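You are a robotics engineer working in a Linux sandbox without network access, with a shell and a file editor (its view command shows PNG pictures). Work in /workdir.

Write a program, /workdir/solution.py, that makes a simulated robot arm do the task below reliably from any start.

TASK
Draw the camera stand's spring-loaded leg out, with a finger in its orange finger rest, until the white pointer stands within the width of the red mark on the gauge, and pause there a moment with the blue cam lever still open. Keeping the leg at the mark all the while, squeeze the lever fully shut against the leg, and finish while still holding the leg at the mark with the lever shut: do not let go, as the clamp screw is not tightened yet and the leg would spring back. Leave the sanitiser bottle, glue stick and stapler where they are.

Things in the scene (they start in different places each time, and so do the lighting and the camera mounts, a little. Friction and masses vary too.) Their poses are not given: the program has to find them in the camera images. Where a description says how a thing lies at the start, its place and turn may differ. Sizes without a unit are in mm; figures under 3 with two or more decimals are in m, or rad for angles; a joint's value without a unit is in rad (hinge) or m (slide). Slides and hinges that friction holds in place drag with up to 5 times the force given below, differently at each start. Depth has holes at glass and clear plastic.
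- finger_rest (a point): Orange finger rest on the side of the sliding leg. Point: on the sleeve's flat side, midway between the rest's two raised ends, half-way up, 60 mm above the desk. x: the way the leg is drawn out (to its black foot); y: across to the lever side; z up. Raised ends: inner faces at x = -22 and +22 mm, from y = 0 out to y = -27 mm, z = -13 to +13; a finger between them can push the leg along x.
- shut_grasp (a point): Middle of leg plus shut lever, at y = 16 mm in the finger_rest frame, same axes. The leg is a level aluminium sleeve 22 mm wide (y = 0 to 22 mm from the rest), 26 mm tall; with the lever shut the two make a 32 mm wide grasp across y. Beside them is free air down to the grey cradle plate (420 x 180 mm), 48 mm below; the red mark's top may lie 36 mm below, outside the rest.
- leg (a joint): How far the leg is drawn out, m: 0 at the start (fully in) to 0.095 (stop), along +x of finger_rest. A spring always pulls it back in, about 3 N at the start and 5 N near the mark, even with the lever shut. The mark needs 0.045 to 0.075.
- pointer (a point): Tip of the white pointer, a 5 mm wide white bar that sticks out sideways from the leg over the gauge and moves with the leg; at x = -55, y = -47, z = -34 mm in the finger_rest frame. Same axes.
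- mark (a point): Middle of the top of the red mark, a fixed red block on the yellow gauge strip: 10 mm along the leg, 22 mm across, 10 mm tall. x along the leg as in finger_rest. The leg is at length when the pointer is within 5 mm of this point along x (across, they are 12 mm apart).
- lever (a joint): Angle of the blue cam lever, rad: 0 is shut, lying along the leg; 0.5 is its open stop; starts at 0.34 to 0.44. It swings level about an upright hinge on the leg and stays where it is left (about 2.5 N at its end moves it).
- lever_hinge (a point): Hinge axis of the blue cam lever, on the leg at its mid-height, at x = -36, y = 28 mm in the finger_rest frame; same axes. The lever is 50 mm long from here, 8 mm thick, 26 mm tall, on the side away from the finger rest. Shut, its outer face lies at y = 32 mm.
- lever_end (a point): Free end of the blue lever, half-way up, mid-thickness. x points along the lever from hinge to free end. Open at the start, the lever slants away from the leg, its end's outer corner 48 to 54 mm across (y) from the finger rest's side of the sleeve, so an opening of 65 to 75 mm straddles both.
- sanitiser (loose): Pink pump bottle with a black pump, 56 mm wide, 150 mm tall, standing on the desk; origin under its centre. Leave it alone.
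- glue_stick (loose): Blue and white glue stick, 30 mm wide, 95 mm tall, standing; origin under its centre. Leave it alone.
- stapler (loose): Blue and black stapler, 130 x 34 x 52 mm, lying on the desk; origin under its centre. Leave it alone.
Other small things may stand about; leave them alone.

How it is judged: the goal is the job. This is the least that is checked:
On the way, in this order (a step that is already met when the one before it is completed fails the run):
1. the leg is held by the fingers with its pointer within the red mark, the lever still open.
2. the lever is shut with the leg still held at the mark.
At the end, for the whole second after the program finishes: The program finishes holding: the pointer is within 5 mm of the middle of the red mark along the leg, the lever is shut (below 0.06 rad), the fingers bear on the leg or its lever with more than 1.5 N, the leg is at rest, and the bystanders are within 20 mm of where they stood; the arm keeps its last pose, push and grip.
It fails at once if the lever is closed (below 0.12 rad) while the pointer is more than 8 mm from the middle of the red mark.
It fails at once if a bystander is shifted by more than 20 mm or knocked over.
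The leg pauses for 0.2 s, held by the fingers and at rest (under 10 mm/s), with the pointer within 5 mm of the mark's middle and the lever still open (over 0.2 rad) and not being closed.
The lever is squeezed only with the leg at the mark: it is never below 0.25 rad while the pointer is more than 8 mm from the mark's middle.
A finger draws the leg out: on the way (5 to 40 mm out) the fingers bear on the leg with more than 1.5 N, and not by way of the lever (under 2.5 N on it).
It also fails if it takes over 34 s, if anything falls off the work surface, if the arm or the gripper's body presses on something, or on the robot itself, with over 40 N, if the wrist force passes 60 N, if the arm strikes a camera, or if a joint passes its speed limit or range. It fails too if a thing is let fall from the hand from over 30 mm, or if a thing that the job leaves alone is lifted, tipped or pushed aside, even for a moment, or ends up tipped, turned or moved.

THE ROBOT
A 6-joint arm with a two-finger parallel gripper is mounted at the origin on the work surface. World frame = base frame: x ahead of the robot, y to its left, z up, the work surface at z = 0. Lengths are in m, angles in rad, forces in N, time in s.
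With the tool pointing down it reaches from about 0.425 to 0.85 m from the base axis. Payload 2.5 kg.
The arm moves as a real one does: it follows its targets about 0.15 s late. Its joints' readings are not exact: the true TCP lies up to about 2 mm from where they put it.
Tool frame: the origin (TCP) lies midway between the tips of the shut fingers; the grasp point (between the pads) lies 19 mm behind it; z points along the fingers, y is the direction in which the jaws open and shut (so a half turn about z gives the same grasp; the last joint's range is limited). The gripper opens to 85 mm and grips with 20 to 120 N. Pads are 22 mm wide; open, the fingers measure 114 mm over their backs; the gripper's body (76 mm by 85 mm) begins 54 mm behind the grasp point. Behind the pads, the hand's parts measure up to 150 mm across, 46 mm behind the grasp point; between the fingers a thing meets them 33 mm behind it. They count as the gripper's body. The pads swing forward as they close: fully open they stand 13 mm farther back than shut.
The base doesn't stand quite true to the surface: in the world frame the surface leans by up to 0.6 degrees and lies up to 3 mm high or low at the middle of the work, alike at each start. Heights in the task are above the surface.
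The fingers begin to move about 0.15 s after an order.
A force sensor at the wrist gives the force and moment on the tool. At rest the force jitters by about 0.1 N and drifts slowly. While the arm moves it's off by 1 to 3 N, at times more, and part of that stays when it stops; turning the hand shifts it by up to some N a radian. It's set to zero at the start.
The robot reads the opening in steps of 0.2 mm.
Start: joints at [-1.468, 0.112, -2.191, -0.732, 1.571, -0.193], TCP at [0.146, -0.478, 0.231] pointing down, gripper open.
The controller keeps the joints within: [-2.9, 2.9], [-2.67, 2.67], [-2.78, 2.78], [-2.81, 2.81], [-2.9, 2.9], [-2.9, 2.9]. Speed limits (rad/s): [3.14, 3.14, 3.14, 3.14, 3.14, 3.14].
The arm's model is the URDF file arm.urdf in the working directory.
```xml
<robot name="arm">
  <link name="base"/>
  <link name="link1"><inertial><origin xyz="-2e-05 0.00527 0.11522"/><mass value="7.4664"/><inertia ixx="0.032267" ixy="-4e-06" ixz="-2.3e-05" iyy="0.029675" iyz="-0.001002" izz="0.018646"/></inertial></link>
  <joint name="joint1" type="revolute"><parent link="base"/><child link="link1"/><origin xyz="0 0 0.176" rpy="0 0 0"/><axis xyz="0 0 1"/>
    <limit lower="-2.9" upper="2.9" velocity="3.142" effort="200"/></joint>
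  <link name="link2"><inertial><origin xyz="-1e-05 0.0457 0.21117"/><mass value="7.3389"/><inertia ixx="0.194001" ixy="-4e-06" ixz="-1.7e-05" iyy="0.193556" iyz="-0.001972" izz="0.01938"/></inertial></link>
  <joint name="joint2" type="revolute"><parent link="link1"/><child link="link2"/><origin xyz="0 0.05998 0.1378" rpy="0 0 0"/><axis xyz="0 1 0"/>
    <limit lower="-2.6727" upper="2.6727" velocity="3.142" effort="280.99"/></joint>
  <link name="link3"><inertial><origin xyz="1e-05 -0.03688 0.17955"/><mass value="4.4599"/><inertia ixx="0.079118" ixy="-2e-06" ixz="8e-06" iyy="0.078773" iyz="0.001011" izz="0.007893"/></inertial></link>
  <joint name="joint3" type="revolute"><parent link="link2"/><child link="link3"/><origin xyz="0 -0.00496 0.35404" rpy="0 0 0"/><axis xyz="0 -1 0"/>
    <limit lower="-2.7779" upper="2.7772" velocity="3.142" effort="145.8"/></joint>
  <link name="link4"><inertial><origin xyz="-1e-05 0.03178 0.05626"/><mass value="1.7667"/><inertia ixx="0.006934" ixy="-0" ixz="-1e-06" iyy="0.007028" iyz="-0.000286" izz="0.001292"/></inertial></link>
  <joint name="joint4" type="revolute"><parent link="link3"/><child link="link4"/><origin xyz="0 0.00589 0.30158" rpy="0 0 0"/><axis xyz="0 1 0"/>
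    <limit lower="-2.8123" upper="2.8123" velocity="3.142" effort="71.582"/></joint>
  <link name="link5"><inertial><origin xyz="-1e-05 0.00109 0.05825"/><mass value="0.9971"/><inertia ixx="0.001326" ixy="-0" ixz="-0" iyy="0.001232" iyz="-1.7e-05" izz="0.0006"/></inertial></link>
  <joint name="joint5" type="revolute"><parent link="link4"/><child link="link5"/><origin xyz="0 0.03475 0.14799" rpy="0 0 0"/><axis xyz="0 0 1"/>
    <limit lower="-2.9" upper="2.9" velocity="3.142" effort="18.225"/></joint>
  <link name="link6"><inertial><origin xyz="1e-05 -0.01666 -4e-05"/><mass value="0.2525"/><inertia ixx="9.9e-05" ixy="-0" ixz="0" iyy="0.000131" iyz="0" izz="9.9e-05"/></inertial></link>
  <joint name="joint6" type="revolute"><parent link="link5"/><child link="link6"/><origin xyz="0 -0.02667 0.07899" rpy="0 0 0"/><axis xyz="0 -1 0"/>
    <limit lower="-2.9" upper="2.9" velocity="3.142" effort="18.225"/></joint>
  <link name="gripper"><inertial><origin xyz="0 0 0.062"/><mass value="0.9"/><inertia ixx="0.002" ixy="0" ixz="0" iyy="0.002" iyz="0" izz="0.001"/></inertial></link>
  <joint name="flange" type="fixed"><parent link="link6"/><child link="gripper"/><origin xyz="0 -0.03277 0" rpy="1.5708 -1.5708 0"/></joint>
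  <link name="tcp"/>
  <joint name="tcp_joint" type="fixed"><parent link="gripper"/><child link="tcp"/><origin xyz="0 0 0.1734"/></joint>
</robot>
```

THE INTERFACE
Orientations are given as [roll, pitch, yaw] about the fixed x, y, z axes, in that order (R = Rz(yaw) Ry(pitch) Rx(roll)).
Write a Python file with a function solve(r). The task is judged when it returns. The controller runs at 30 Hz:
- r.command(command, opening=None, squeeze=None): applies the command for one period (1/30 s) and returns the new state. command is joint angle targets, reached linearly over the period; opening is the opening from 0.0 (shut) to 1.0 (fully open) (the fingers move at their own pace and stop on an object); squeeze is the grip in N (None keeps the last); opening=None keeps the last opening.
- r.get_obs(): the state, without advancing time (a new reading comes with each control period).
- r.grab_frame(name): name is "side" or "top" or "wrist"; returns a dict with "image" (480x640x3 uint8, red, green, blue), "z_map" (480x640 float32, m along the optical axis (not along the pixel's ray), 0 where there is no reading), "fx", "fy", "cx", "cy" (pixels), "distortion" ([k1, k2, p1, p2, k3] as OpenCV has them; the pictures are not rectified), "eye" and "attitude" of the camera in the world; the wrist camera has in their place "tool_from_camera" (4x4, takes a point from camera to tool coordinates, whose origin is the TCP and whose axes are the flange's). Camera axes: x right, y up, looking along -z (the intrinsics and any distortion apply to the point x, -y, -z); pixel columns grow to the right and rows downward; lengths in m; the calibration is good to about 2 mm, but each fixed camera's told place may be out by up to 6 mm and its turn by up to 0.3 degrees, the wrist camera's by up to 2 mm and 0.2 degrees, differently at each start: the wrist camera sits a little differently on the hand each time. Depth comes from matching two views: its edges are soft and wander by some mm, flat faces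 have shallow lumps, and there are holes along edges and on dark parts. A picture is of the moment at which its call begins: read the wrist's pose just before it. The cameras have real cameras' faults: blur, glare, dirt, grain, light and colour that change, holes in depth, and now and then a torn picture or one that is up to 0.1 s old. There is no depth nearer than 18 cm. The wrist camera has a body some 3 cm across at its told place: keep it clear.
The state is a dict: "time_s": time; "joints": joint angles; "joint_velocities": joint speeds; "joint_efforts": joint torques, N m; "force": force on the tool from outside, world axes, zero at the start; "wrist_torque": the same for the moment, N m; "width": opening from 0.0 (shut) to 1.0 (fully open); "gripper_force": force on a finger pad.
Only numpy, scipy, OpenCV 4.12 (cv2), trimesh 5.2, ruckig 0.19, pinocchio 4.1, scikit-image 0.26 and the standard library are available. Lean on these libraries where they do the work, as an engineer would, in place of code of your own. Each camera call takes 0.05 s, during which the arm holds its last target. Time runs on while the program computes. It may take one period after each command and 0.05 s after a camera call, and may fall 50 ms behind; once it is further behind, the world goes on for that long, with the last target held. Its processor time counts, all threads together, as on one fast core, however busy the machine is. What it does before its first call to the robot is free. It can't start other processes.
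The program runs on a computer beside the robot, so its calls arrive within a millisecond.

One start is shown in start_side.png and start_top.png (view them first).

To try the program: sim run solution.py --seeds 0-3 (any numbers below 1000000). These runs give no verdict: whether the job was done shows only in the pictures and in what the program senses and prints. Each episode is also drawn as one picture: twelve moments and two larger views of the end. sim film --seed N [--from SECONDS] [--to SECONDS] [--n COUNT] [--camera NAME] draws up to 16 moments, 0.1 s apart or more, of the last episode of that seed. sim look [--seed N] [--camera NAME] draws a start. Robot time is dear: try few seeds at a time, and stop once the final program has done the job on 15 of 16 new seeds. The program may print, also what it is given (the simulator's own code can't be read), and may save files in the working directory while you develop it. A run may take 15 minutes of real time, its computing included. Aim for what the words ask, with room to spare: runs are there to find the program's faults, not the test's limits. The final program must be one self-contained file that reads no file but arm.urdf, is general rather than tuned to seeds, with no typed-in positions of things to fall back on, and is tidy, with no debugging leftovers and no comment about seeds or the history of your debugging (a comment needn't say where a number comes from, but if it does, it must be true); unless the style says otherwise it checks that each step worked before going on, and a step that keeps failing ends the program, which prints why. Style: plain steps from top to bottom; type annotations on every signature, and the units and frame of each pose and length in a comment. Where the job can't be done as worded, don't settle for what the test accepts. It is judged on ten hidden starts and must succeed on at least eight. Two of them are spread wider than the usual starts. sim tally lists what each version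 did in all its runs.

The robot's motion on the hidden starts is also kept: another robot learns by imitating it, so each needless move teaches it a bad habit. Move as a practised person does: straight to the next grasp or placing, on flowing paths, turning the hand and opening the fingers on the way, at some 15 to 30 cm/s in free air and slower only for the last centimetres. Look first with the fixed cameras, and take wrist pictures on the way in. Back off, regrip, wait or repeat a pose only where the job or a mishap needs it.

View /workdir/start_side.png

View /workdir/start_top.png

```bash
cd /workdir; ls -la; sim --help; sim run --help; sim look --help; sim film --help; nproc
```

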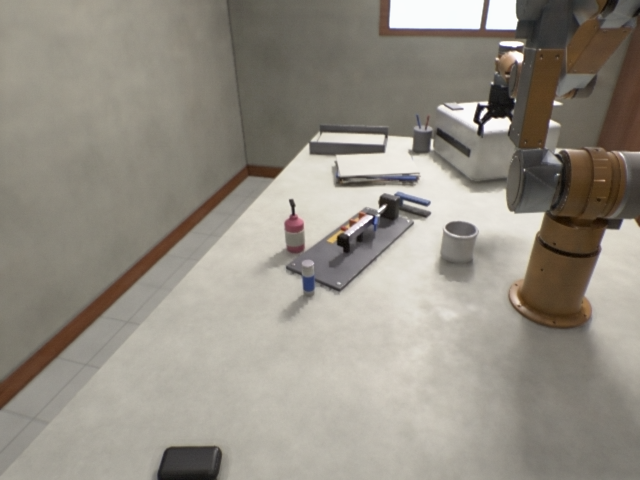

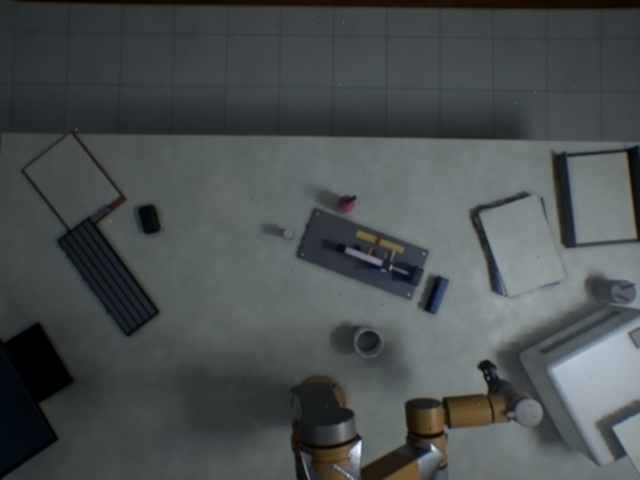

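```text
total 656
drwxr-xr-x  3 agent agent   4096 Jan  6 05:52 .
drwxr-xr-x 23 root  root    4096 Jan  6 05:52 ..
-rw-r--r--  1 agent agent   3065 Jan  1  1970 arm.urdf
drwxr-xr-x  2 agent agent   4096 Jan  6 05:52 pics
-rw-r--r--  1 agent agent 335824 Jan  1  1970 start_side.png
-rw-r--r--  1 agent agent 316087 Jan  1  1970 start_top.png
usage: sim [-h] {run,look,film,tally} ...

positional arguments:
  {run,look,film,tally}

options:
  -h, --help            show this help message and exit
usage: sim run [-h] [--seeds SEEDS] [--film] program

positional arguments:
  program

options:
  -h, --help     show this help message and exit
  --seeds SEEDS
  --film
usage: sim look [-h] [--seed SEED] [--camera CAMERA]

options:
  -h, --help       show this help message and exit
  --seed SEED
  --camera CAMERA
usage: sim film [-h] [--seed SEED] [--from START] [--to STOP] [--n N]
                [--camera CAMERA]

options:
  -h, --help       show this help message and exit
  --seed SEED
  --from START
  --to STOP
  --n N
  --camera CAMERA
4
```

```bash
cd /workdir; mkdir -p data; cat > grab.py <<'E'
import numpy as np, pickle, time, os
def solve(r):
    o=r.get_obs(); d={'obs':o}
    for n in ['top','side','wrist']:
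        d[n]=r.grab_frame(n)
    k=len(os.listdir('data'))
    pickle.dump(d,open(f'data/s{k}.pkl','wb'))
    if k==0:
        print(o)
        for n in ['top','side','wrist']:
            print(n,{a:b for a,b in d[n].items() if a not in('image','z_map')})
E
sim run grab.py --seeds 0-7; ls pics data; sim tally
```

```text
seed 0: ran (1.45 s)
  peaks (forces smoothed over 0.04 s; joint_speed as a share of its limit): {'wrist_N': 0.04, 'joint_speed': 0.0}
seed 1: ran (1.45 s)
  peaks (forces smoothed over 0.04 s; joint_speed as a share of its limit): {'wrist_N': 0.04, 'joint_speed': 0.0}
  printed:
    {'time_s': 0.0, 'joints': array([-1.46746598,  0.11152845, -2.19807627, -0.72720904,  1.57081377,
           -0.1924953 ]), 'joint_velocities': array([-0.00021583, -0.00023405, -0.00138741, -0.00049086,  0.0020353 ,
            0.00149804]), 'joint_efforts': array([-1.20381221e-01, -3.01765431e+01,  1.97351349e+01, -5.80217783e+00,
            1.65892910e-02,  2.23173355e-02]), 'force': array([0., 0., 0.]), 'wrist_torque': array([0.00590444, 0.00393607, 0.00222486]), 'gripper_force': 0.0, 'width': 1.0004683840749415}
    top {'fx': 436.02666666666664, 'fy': 436.02666666666664, 'cx': 319.5, 'cy': 239.5, 'distortion': array([-0.05,  0.06,  0.  ,  0.  ,  0.  ]), 'eye': array([ 0.44110081, -0.01022855,  1.51538521]), 'attitude': array([ 0.07737141,  0.00643424, -1.59093105])}
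    side {'fx': 435.7, 'fy': 435.16, 'cx': 324.36, 'cy': 240.75, 'distortion': array([-0.05472,  0.05893, -0.00073,  0.0007 , -0.01938]), 'eye': array([0.27430444, 0.92082838, 0.69004326]), 'attitude': array([ 0.9949862 ,  0.02350649, -2.86174746])}
    wrist {'fx': 492.4, 'fy': 492.4, 'cx': 318.6, 'cy': 200.5, 'distortion': array([ 0.16, -0.22,  0.  ,  0.  ,  0.  ]), 'tool_from_camera': array([[ 8.93881027e-04,  9.45140464e-01,  3.26662981e-01,
             8.48276805e-02],
           [ 9.99999269e-01, -1.11071811e-03,  4.77263307e-04,
            -2.47917968e-02],
           [ 8.13911352e-04,  3.26662316e-01, -9.45140767e-01,
            -1.41879388e-01],
           [ 0.00000000e+00,  0.00000000e+00,  0.00000000e+00,
             1.00000000e+00]])}
seed 2: ran (1.45 s)
  peaks (forces smoothed over 0.04 s; joint_speed as a share of its limit): {'wrist_N': 0.04, 'joint_speed': 0.0}
seed 3: ran (1.45 s)
  peaks (forces smoothed over 0.04 s; joint_speed as a share of its limit): {'wrist_N': 0.04, 'joint_speed': 0.0}
seed 4: ran (1.45 s)
  peaks (forces smoothed over 0.04 s; joint_speed as a share of its limit): {'wrist_N': 0.04, 'joint_speed': 0.0}
seed 5: ran (1.45 s)
  peaks (forces smoothed over 0.04 s; joint_speed as a share of its limit): {'wrist_N': 0.04, 'joint_speed': 0.0}
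seed 6: ran (1.45 s)
  peaks (forces smoothed over 0.04 s; joint_speed as a share of its limit): {'wrist_N': 0.04, 'joint_speed': 0.0}
seed 7: ran (1.45 s)
  peaks (forces smoothed over 0.04 s; joint_speed as a share of its limit): {'wrist_N': 0.04, 'joint_speed': 0.0}
8 run
data:
s0.pkl
s1.pkl
s2.pkl
s3.pkl
s4.pkl
s5.pkl
s6.pkl
s7.pkl

pics:
version 1, grab.py: 8 runs, on seeds 0-7; peak wrist force 0 N, highest fall 0 mm, largest shift of a thing to be left alone 0 mm
The program as it stands hasn't run.
```

```bash
cd /workdir; cat > v1.py <<'E'
import pickle,cv2,numpy as np
T=[];C=[];S=[]
for k in range(8):
    d=pickle.load(open(f'data/s{k}.pkl','rb'))
    im=d['top']['image'][:,:,::-1]
    T.append(cv2.resize(im[130:370,160:480],None,fx=1.5,fy=1.5,interpolation=cv2.INTER_CUBIC))
    S.append(cv2.resize(d['side']['image'][130:370,180:500,::-1],None,fx=1.5,fy=1.5,interpolation=cv2.INTER_CUBIC))
    print(d['top']['eye'],d['side']['eye'],d['wrist']['tool_from_camera'][:3,3])
cv2.imwrite('t.png',np.vstack([np.hstack(T[:4]),np.hstack(T[4:])]))
cv2.imwrite('s.png',np.vstack([np.hstack(S[:4]),np.hstack(S[4:])]))
cv2.imwrite('w.png',d['wrist']['image'][:,:,::-1])
E
python3 v1.py
```

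View /workdir/t.png

View /workdir/s.png

View /workdir/w.png

```text
[ 0.44110081 -0.01022855  1.51538521] [0.27430444 0.92082838 0.69004326] [ 0.08482768 -0.0247918  -0.14187939]
[ 0.46553383 -0.01009185  1.52170714] [0.25434139 0.93039845 0.67626827] [ 0.08482778 -0.02479175 -0.14187946]
[0.4525079  0.00670935 1.52079713] [0.27048737 0.92468901 0.71179685] [ 0.08482712 -0.02479471 -0.1418788 ]
[ 0.45869437 -0.02073281  1.49436463] [0.27479783 0.90654634 0.67558041] [ 0.08482754 -0.02479044 -0.14187939]
[ 0.44214286 -0.02334239  1.5187359 ] [0.28987718 0.89363809 0.7045628 ] [ 0.08482774 -0.02479138 -0.14187945]
[0.45109112 0.00164343 1.50652691] [0.25730708 0.91749984 0.69540688] [ 0.0848271  -0.02479389 -0.14187885]
[ 0.43796369 -0.01960368  1.49935775] [0.25627212 0.90222077 0.69592525] [ 0.08482847 -0.0247922  -0.1418799 ]
[ 0.47824765 -0.02436224  1.50896442] [0.27489466 0.90706537 0.68884418] [ 0.08482783 -0.02479165 -0.1418795 ]
```

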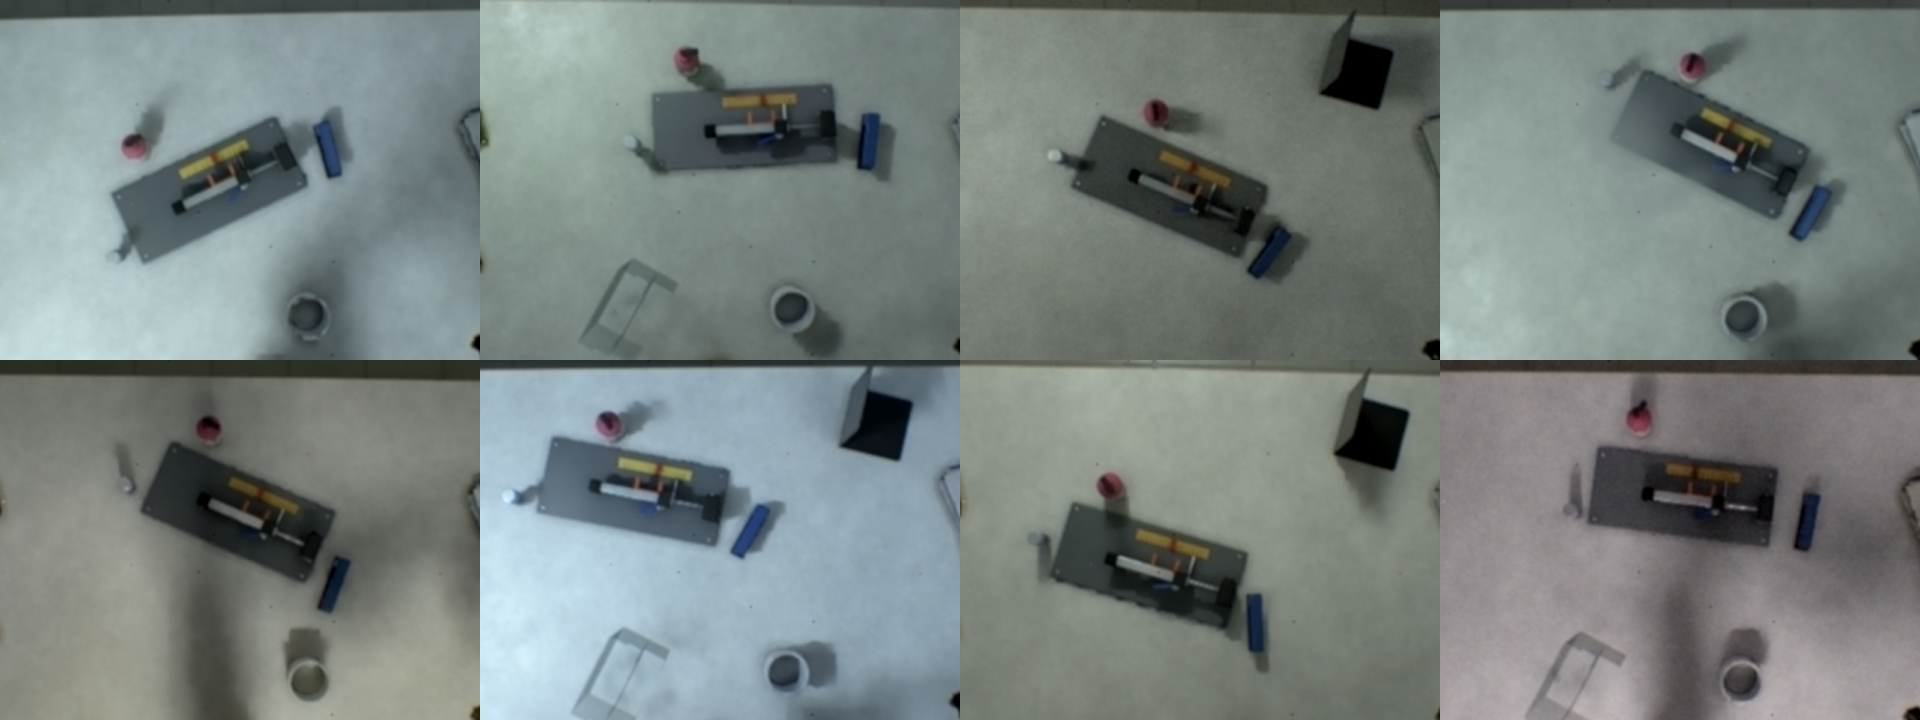

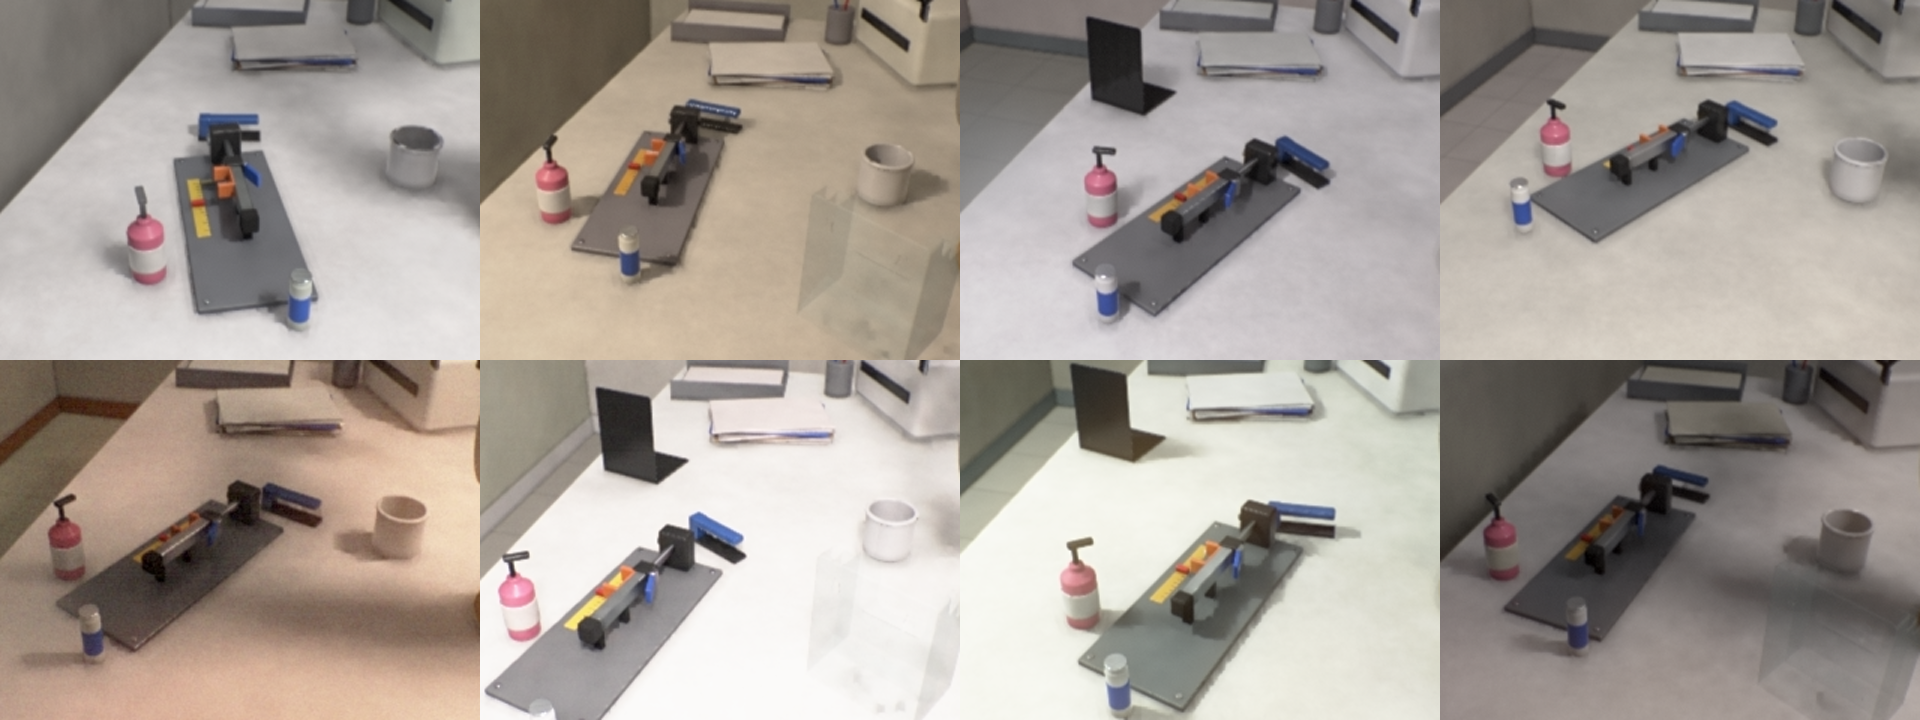

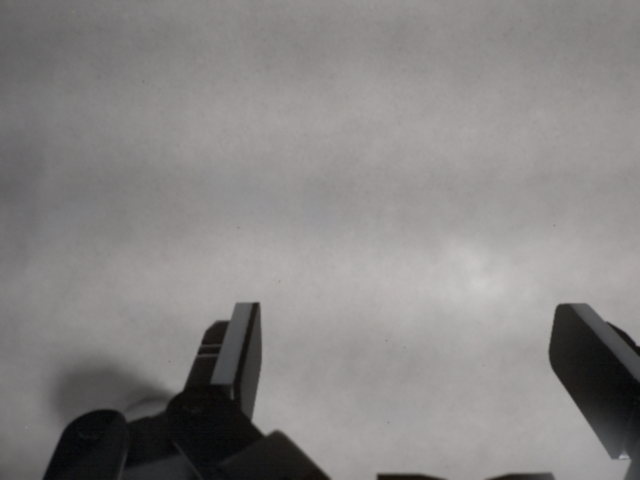

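```bash
cd /workdir; cat > lib.py <<'E'
import numpy as np, cv2, pinocchio as pin, pickle
from scipy.spatial.transform import Rotation as Rot
M=pin.buildModelFromUrdf('arm.urdf'); D=M.createData(); F=M.getFrameId('tcp')
def fk(q):
    pin.framesForwardKinematics(M,D,np.asarray(q,float)); return D.oMf[F].homogeneous.copy()
def ik(T,q):
    q=np.array(q,float)
    for i in range(30):
        C=fk(q); e=np.r_[T[:3,3]-C[:3,3],pin.log3(T[:3,:3]@C[:3,:3].T)]
        if np.abs(e).max()<1e-6:break
        J=pin.computeFrameJacobian(M,D,q,F,pin.LOCAL_WORLD_ALIGNED)
        dq=np.linalg.solve(J.T@J+1e-6*np.eye(6),J.T@e); q+=dq*min(1,.3/np.abs(dq).max())
    return q
def down(p,yaw):
    T=np.eye(4);T[:3,:3]=Rot.from_euler('xyz',[np.pi,0,yaw]).as_matrix();T[:3,3]=p;return T
def campose(f,q=None):
    if 'eye' in f:
        T=np.eye(4);T[:3,:3]=Rot.from_euler('xyz',f['attitude']).as_matrix();T[:3,3]=f['eye']
    else: T=fk(q)@f['tool_from_camera']
    return T@np.diag([1,-1,-1,1.])
def K(f): return np.array([[f['fx'],0,f['cx']],[0,f['fy'],f['cy']],[0,0,1]])
def ortho(f,T,o,yaw,z,xr,yr,res,img=None):
    c,s=np.cos(yaw),np.sin(yaw)
    A=np.array([[c*res,s*res,o[0]+c*xr[0]-s*yr[1]],[s*res,-c*res,o[1]+s*xr[0]+c*yr[1]],[0,0,z],[0,0,1]])
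    H=(np.linalg.inv(T)@A)[:3]
    sz=(int(round((xr[1]-xr[0])/res)),int(round((yr[1]-yr[0])/res)))
    mx,my=cv2.initUndistortRectifyMap(K(f),f['distortion'],np.linalg.inv(H),np.eye(3),sz,cv2.CV_32FC1)
    return cv2.remap(f['image'] if img is None else img,mx,my,cv2.INTER_CUBIC)
def cloud(f,T):
    v,u=np.mgrid[:480,:640]
    n=cv2.undistortPoints(np.stack([u,v],-1).reshape(-1,1,2).astype(np.float32),K(f),f['distortion']).reshape(480,640,2)
    P=np.dstack([n,np.ones((480,640))])*f['z_map'][...,None]
    P=P@T[:3,:3].T+T[:3,3]; P[f['z_map']==0]=np.nan
    return P
def coarse(f):
    T=campose(f);im=ortho(f,T,(0,0),0,.014,(.3,.95),(-.45,.45),.002).astype(np.float32)
    w=np.median(im.reshape(-1,3),0); im=im/w
    y=(np.minimum(im[...,0],im[...,1]*1.2)-im[...,2])/(im.sum(2)/3+.15)
    m=cv2.morphologyEx((y>.45).astype(np.uint8),cv2.MORPH_CLOSE,np.ones((11,11)))
    n,l,st,c=cv2.connectedComponentsWithStats(m);k=1+st[1:,4].argmax()
    v,u=np.nonzero(l==k);P=np.c_[.3+u*.002,.45-v*.002];c=P.mean(0);d=np.linalg.svd(P-c,full_matrices=False)[2][0];d*=np.sign(d[1])
    return c,np.arctan2(d[1],d[0]),y
E
cat > v2.py <<'E'
from lib import *
O=[];Z=[]
for k in range(8):
    d=pickle.load(open(f'data/s{k}.pkl','rb'));f=d['top'];c,a,y=coarse(f);print(c,np.degrees(a))
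    O.append(ortho(f,campose(f),c,a,.014,(-.24,.30),(-.12,.18),.0012)[...,::-1])
    z=np.nan_to_num(cloud(f,campose(f))[...,2]).astype(np.float32)
    Z.append(cv2.applyColorMap(np.clip(ortho(f,campose(f),c,a,.014,(-.24,.30),(-.12,.18),.0012,z)*2500+30,0,255).astype(np.uint8),cv2.COLORMAP_TURBO))
cv2.imwrite('t.png',np.vstack([np.hstack(O[:4]),np.hstack(Z[:4]),np.hstack(O[4:]),np.hstack(Z[4:])]))
q=d['obs']['joints'];print(fk(q).round(3))
for yaw in range(-180,1,30):
    qq=q.copy()
    y0=np.arctan2(fk(q)[1,0],fk(q)[0,0])
    for s in np.linspace(0,1,20):
        a=-1.27*(1-s);rr=.5+.1*s
        qq=ik(down([rr*np.cos(a),rr*np.sin(a),.23-.18*s],y0+(np.radians(yaw)-y0)*s),qq)
    print(yaw,qq.round(2))
E
python3 v2.py
```

View /workdir/t.png

```text
[0.57276204 0.05550949] 113.07014379350402
[ 0.69191749 -0.08076238] 93.95351704133772
[ 0.554546 -0.009436] 67.92393041344752
[ 0.64356079 -0.14317618] 63.13499882659359
[ 0.63318295 -0.04818711] 66.78961080383989
[0.6804023  0.13142529] 77.79509561912691
[0.5102849  0.06452991] 75.30464991468794
[ 0.68209188 -0.076     ] 83.32779324542092
[[ 0.292 -0.957 -0.001  0.145]
 [-0.957 -0.291  0.012 -0.474]
 [-0.011 -0.002 -1.     0.227]
 [ 0.     0.     0.     1.   ]]
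-180 [-0.16  0.79 -1.96 -1.19  1.57  2.98]
-150 [-0.16  0.79 -1.96 -1.19  1.57  2.46]
-120 [-0.16  0.79 -1.96 -1.19  1.57  1.93]
-90 [-0.16  0.79 -1.96 -1.19  1.57  1.41]
-60 [-0.16  0.79 -1.96 -1.19  1.57  0.89]
-30 [-0.16  0.79 -1.96 -1.19  1.57  0.36]
0 [-0.16  0.79 -1.96 -1.19  1.57 -0.16]
```

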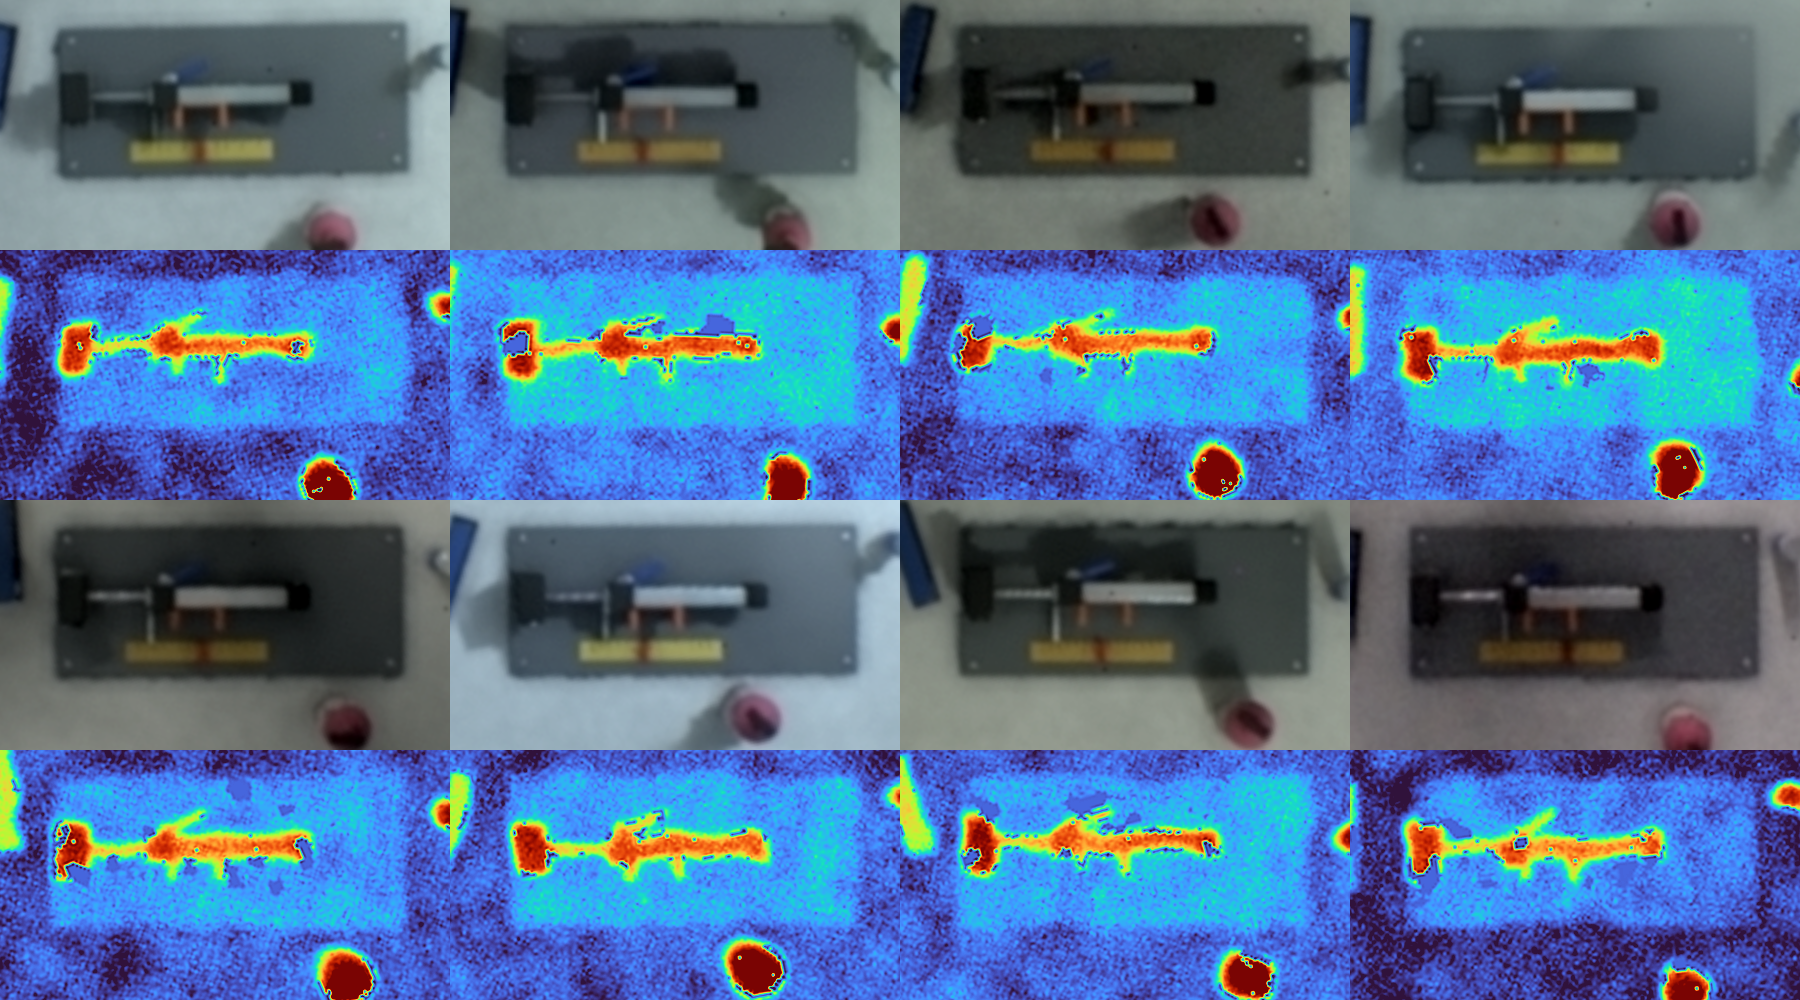

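```bash
cd /workdir; mkdir -p wd; (cat lib.py; cat <<'E'
import os,time
def solve(r):
    f=r.grab_frame('top');c,a,_=coarse(f)
    ex=np.array([np.cos(a),np.sin(a)]);ey=np.array([-ex[1],ex[0]])
    p=c+ey*(.058+.026)
    q=r.get_obs()['joints'];T=fk(q);cur=np.array([np.hypot(*T[:2,3]),np.arctan2(T[1,3],T[0,3]),T[2,3],np.arctan2(T[1,0],T[0,0])])
    out={'top':f,'c':c,'a':a,'w':[]}
    for z,n in[(.2,75),(.15,20),(.10,20)]:
        g=np.array([np.hypot(*p),np.arctan2(p[1],p[0]),z,a-np.pi])
        for i in range(n+12):
            s=min(1,(i+1)/n);s=s*s*(3-2*s);v=cur+(g-cur)*s
            q=ik(down([v[0]*np.cos(v[1]),v[0]*np.sin(v[1]),v[2]],v[3]),q);o=r.command(q,opening=.8)
        cur=g;o=r.get_obs();out['w'].append((o,r.grab_frame('wrist')))
        print(z,(fk(o['joints'])[:3,3]-fk(q)[:3,3]).round(4),o['force'].round(2),o['width'],o['time_s'])
    pickle.dump(out,open(f'wd/{int(c[0]*1000)}.pkl','wb'))
E
) > survey.py; sim run survey.py --seeds 0-3; ls wd pics
cat > v3.py <<'E'
from lib import *
import glob
R=[]
for n in sorted(glob.glob('wd/*')):
    d=pickle.load(open(n,'rb'));R.append(np.hstack([f['image'][...,::-1] for o,f in d['w']]))
cv2.imwrite('w.png',np.vstack(R))
E
python3 v3.py
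```

View /workdir/w.png

```text
seed 0: ran (6.53 s)
  peaks (forces smoothed over 0.04 s; joint_speed as a share of its limit): {'wrist_N': 0.79, 'joint_speed': 0.36}
  printed:
    0.2 [-0.0002 -0.0004 -0.0001] [ 5.62 -3.65 -0.29] 0.8 2.95
    0.15 [ 0.0002 -0.0001  0.0005] [ 5.62 -3.43  0.32] 0.8 4.0667
    0.1 [ 0.0004 -0.      0.0006] [ 5.73 -3.59 -0.19] 0.8 5.1833
seed 1: ran (6.53 s)
  peaks (forces smoothed over 0.04 s; joint_speed as a share of its limit): {'wrist_N': 0.7, 'joint_speed': 0.25}
  printed:
    0.2 [ 0.     -0.0004  0.    ] [ 0.53  0.52 -0.13] 0.8 2.95
    0.15 [ 0.0003 -0.0001  0.0005] [0.78 0.85 0.25] 0.8 4.0667
    0.1 [0.0003 0.     0.0005] [0.49 0.63 0.43] 0.8 5.1833
seed 2: ran (6.53 s)
  peaks (forces smoothed over 0.04 s; joint_speed as a share of its limit): {'wrist_N': 0.67, 'joint_speed': 0.38}
  printed:
    0.2 [-0.0001 -0.0003 -0.    ] [-1.07 -1.54  0.29] 0.8 2.95
    0.15 [ 0.0003 -0.0001  0.0005] [-0.85 -1.22  0.18] 0.8 4.0667
    0.1 [0.0003 0.     0.0005] [-1.01 -1.15 -0.1 ] 0.8 5.1833
seed 3: ran (6.53 s)
  peaks (forces smoothed over 0.04 s; joint_speed as a share of its limit): {'wrist_N': 0.84, 'joint_speed': 0.26}
  printed:
    0.2 [-0.0002 -0.0005 -0.0001] [ 0.08 -0.43 -0.45] 0.8 2.95
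    0.15 [ 0.0002 -0.0001  0.0005] [ 0.33 -0.39 -0.16] 0.8 4.0667
    0.1 [ 0.0004 -0.      0.0006] [ 0.18 -0.31 -0.39] 0.8 5.1833
seed 0 drawn, picture: /workdir/pics/film_12_0.png
seed 1 drawn, picture: /workdir/pics/film_12_1.png
seed 2 drawn, picture: /workdir/pics/film_12_2.png
seed 3 drawn, picture: /workdir/pics/film_12_3.png
4 run
pics:
film_12_0.png
film_12_1.png
film_12_2.png
film_12_3.png

wd:
554.pkl
572.pkl
643.pkl
691.pkl
```

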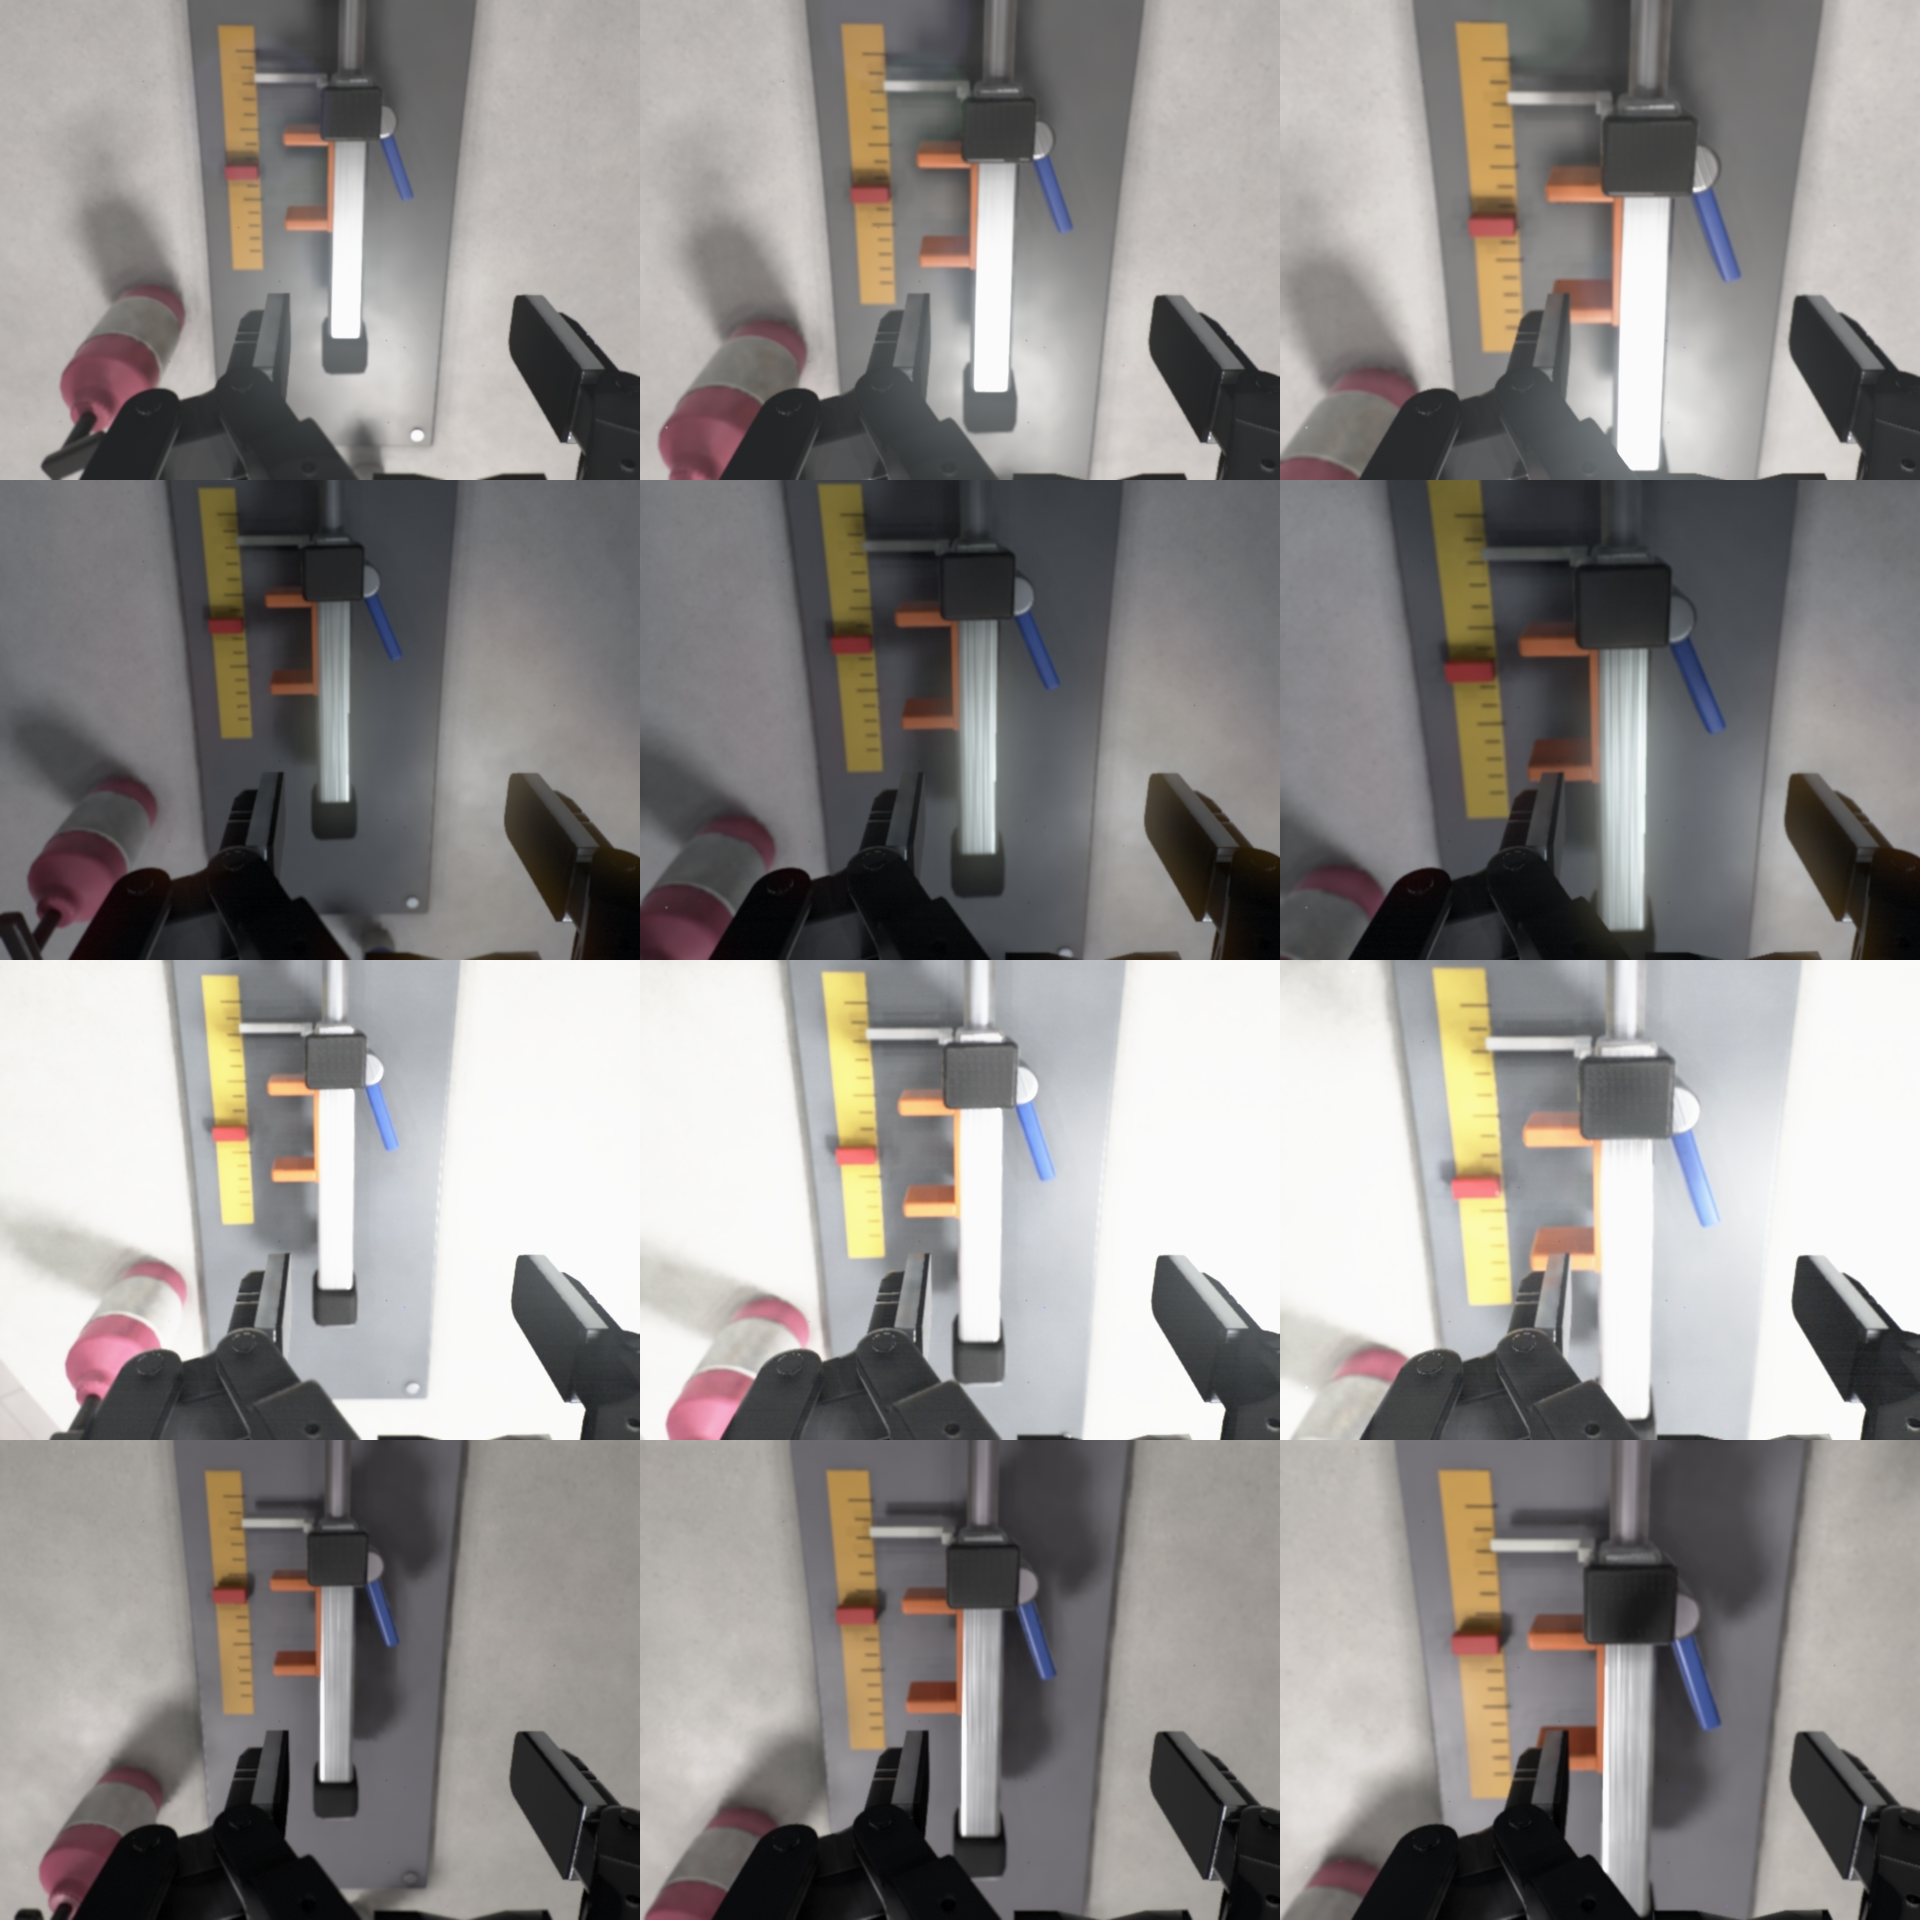

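```bash
cd /workdir; cat > v4.py <<'E'
from lib import *
import glob
R=[]
for n in sorted(glob.glob('wd/*')):
    d=pickle.load(open(n,'rb'));a=d['a'];ex=np.array([np.cos(a),np.sin(a)]);ey=np.array([-ex[1],ex[0]]);p=d['c']+ey*.058
    for o,f in d['w']:
        T=campose(f,o['joints']);P=cloud(f,T);x=(P[...,:2]-p)@ex;y=(P[...,:2]-p)@ey;z=P[...,2]
        def med(x0,x1,y0,y1): 
            m=(x>x0)&(x<x1)&(y>y0)&(y<y1);return round(1000*np.median(z[m]),1) if m.any() else None
        print(n,'plate',med(-.09,.08,.06,.09),'strip',med(-.07,.07,-.066,-.05),'leg',med(0,.08,.006,.016),'collar',med(-.045,-.025,0.003,.02),'desk',med(-.09,.08,.12,.16),med(-.09,.05,-.14,-.1))
    o,f=d['w'][1];T=campose(f,o['joints'])
    row=[]
    for zz in(.014,.073):
        im=ortho(f,T,p,a,zz,(-.1,.12),(-.08,.07),.00025)[...,::-1].copy()
        for g in range(-100,121,10): cv2.line(im,((g+100)*4,0),((g+100)*4,600 if g%50==0 else 12),(0,255,0) if g==0 else (255,255,0),1)
        for g in range(-80,71,10): cv2.line(im,(0,(70-g)*4),(880 if g%50==0 else 12,(70-g)*4),(0,255,0) if g==0 else (255,255,0),1)
        row.append(im)
    R.append(np.hstack(row))
cv2.imwrite('w.png',np.vstack(R[1:]))
E
python3 v4.py
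```

View /workdir/w.png

```text
wd/554.pkl plate 7.9 strip 8.8 leg 68.7 collar 72.4 desk -4.2 -4.0
wd/554.pkl plate 7.8 strip 8.8 leg 68.7 collar 72.4 desk -4.3 -4.1
wd/554.pkl plate 7.6 strip 8.7 leg 68.7 collar 69.2 desk -4.4 -4.2
wd/572.pkl plate 8.4 strip 10.5 leg 69.8 collar 70.1 desk -3.8 -2.3
wd/572.pkl plate 8.3 strip 10.3 leg 69.7 collar 69.9 desk -4.0 -2.4
wd/572.pkl plate 8.2 strip 10.2 leg 69.6 collar 69.2 desk -4.1 -2.5
wd/643.pkl plate 7.1 strip 9.1 leg 68.8 collar 71.9 desk -5.2 -3.9
wd/643.pkl plate 7.2 strip 9.1 leg 68.9 collar 71.8 desk -5.1 -3.9
wd/643.pkl plate 7.2 strip 9.1 leg 69.0 collar 68.5 desk -5.0 -3.8
wd/691.pkl plate 9.2 strip 11.2 leg 70.6 collar 74.4 desk -3.2 -1.6
wd/691.pkl plate 9.0 strip 11.0 leg 70.4 collar 74.1 desk -3.3 -1.7
wd/691.pkl plate 8.8 strip 10.7 leg 70.1 collar None desk -3.5 -1.9
```

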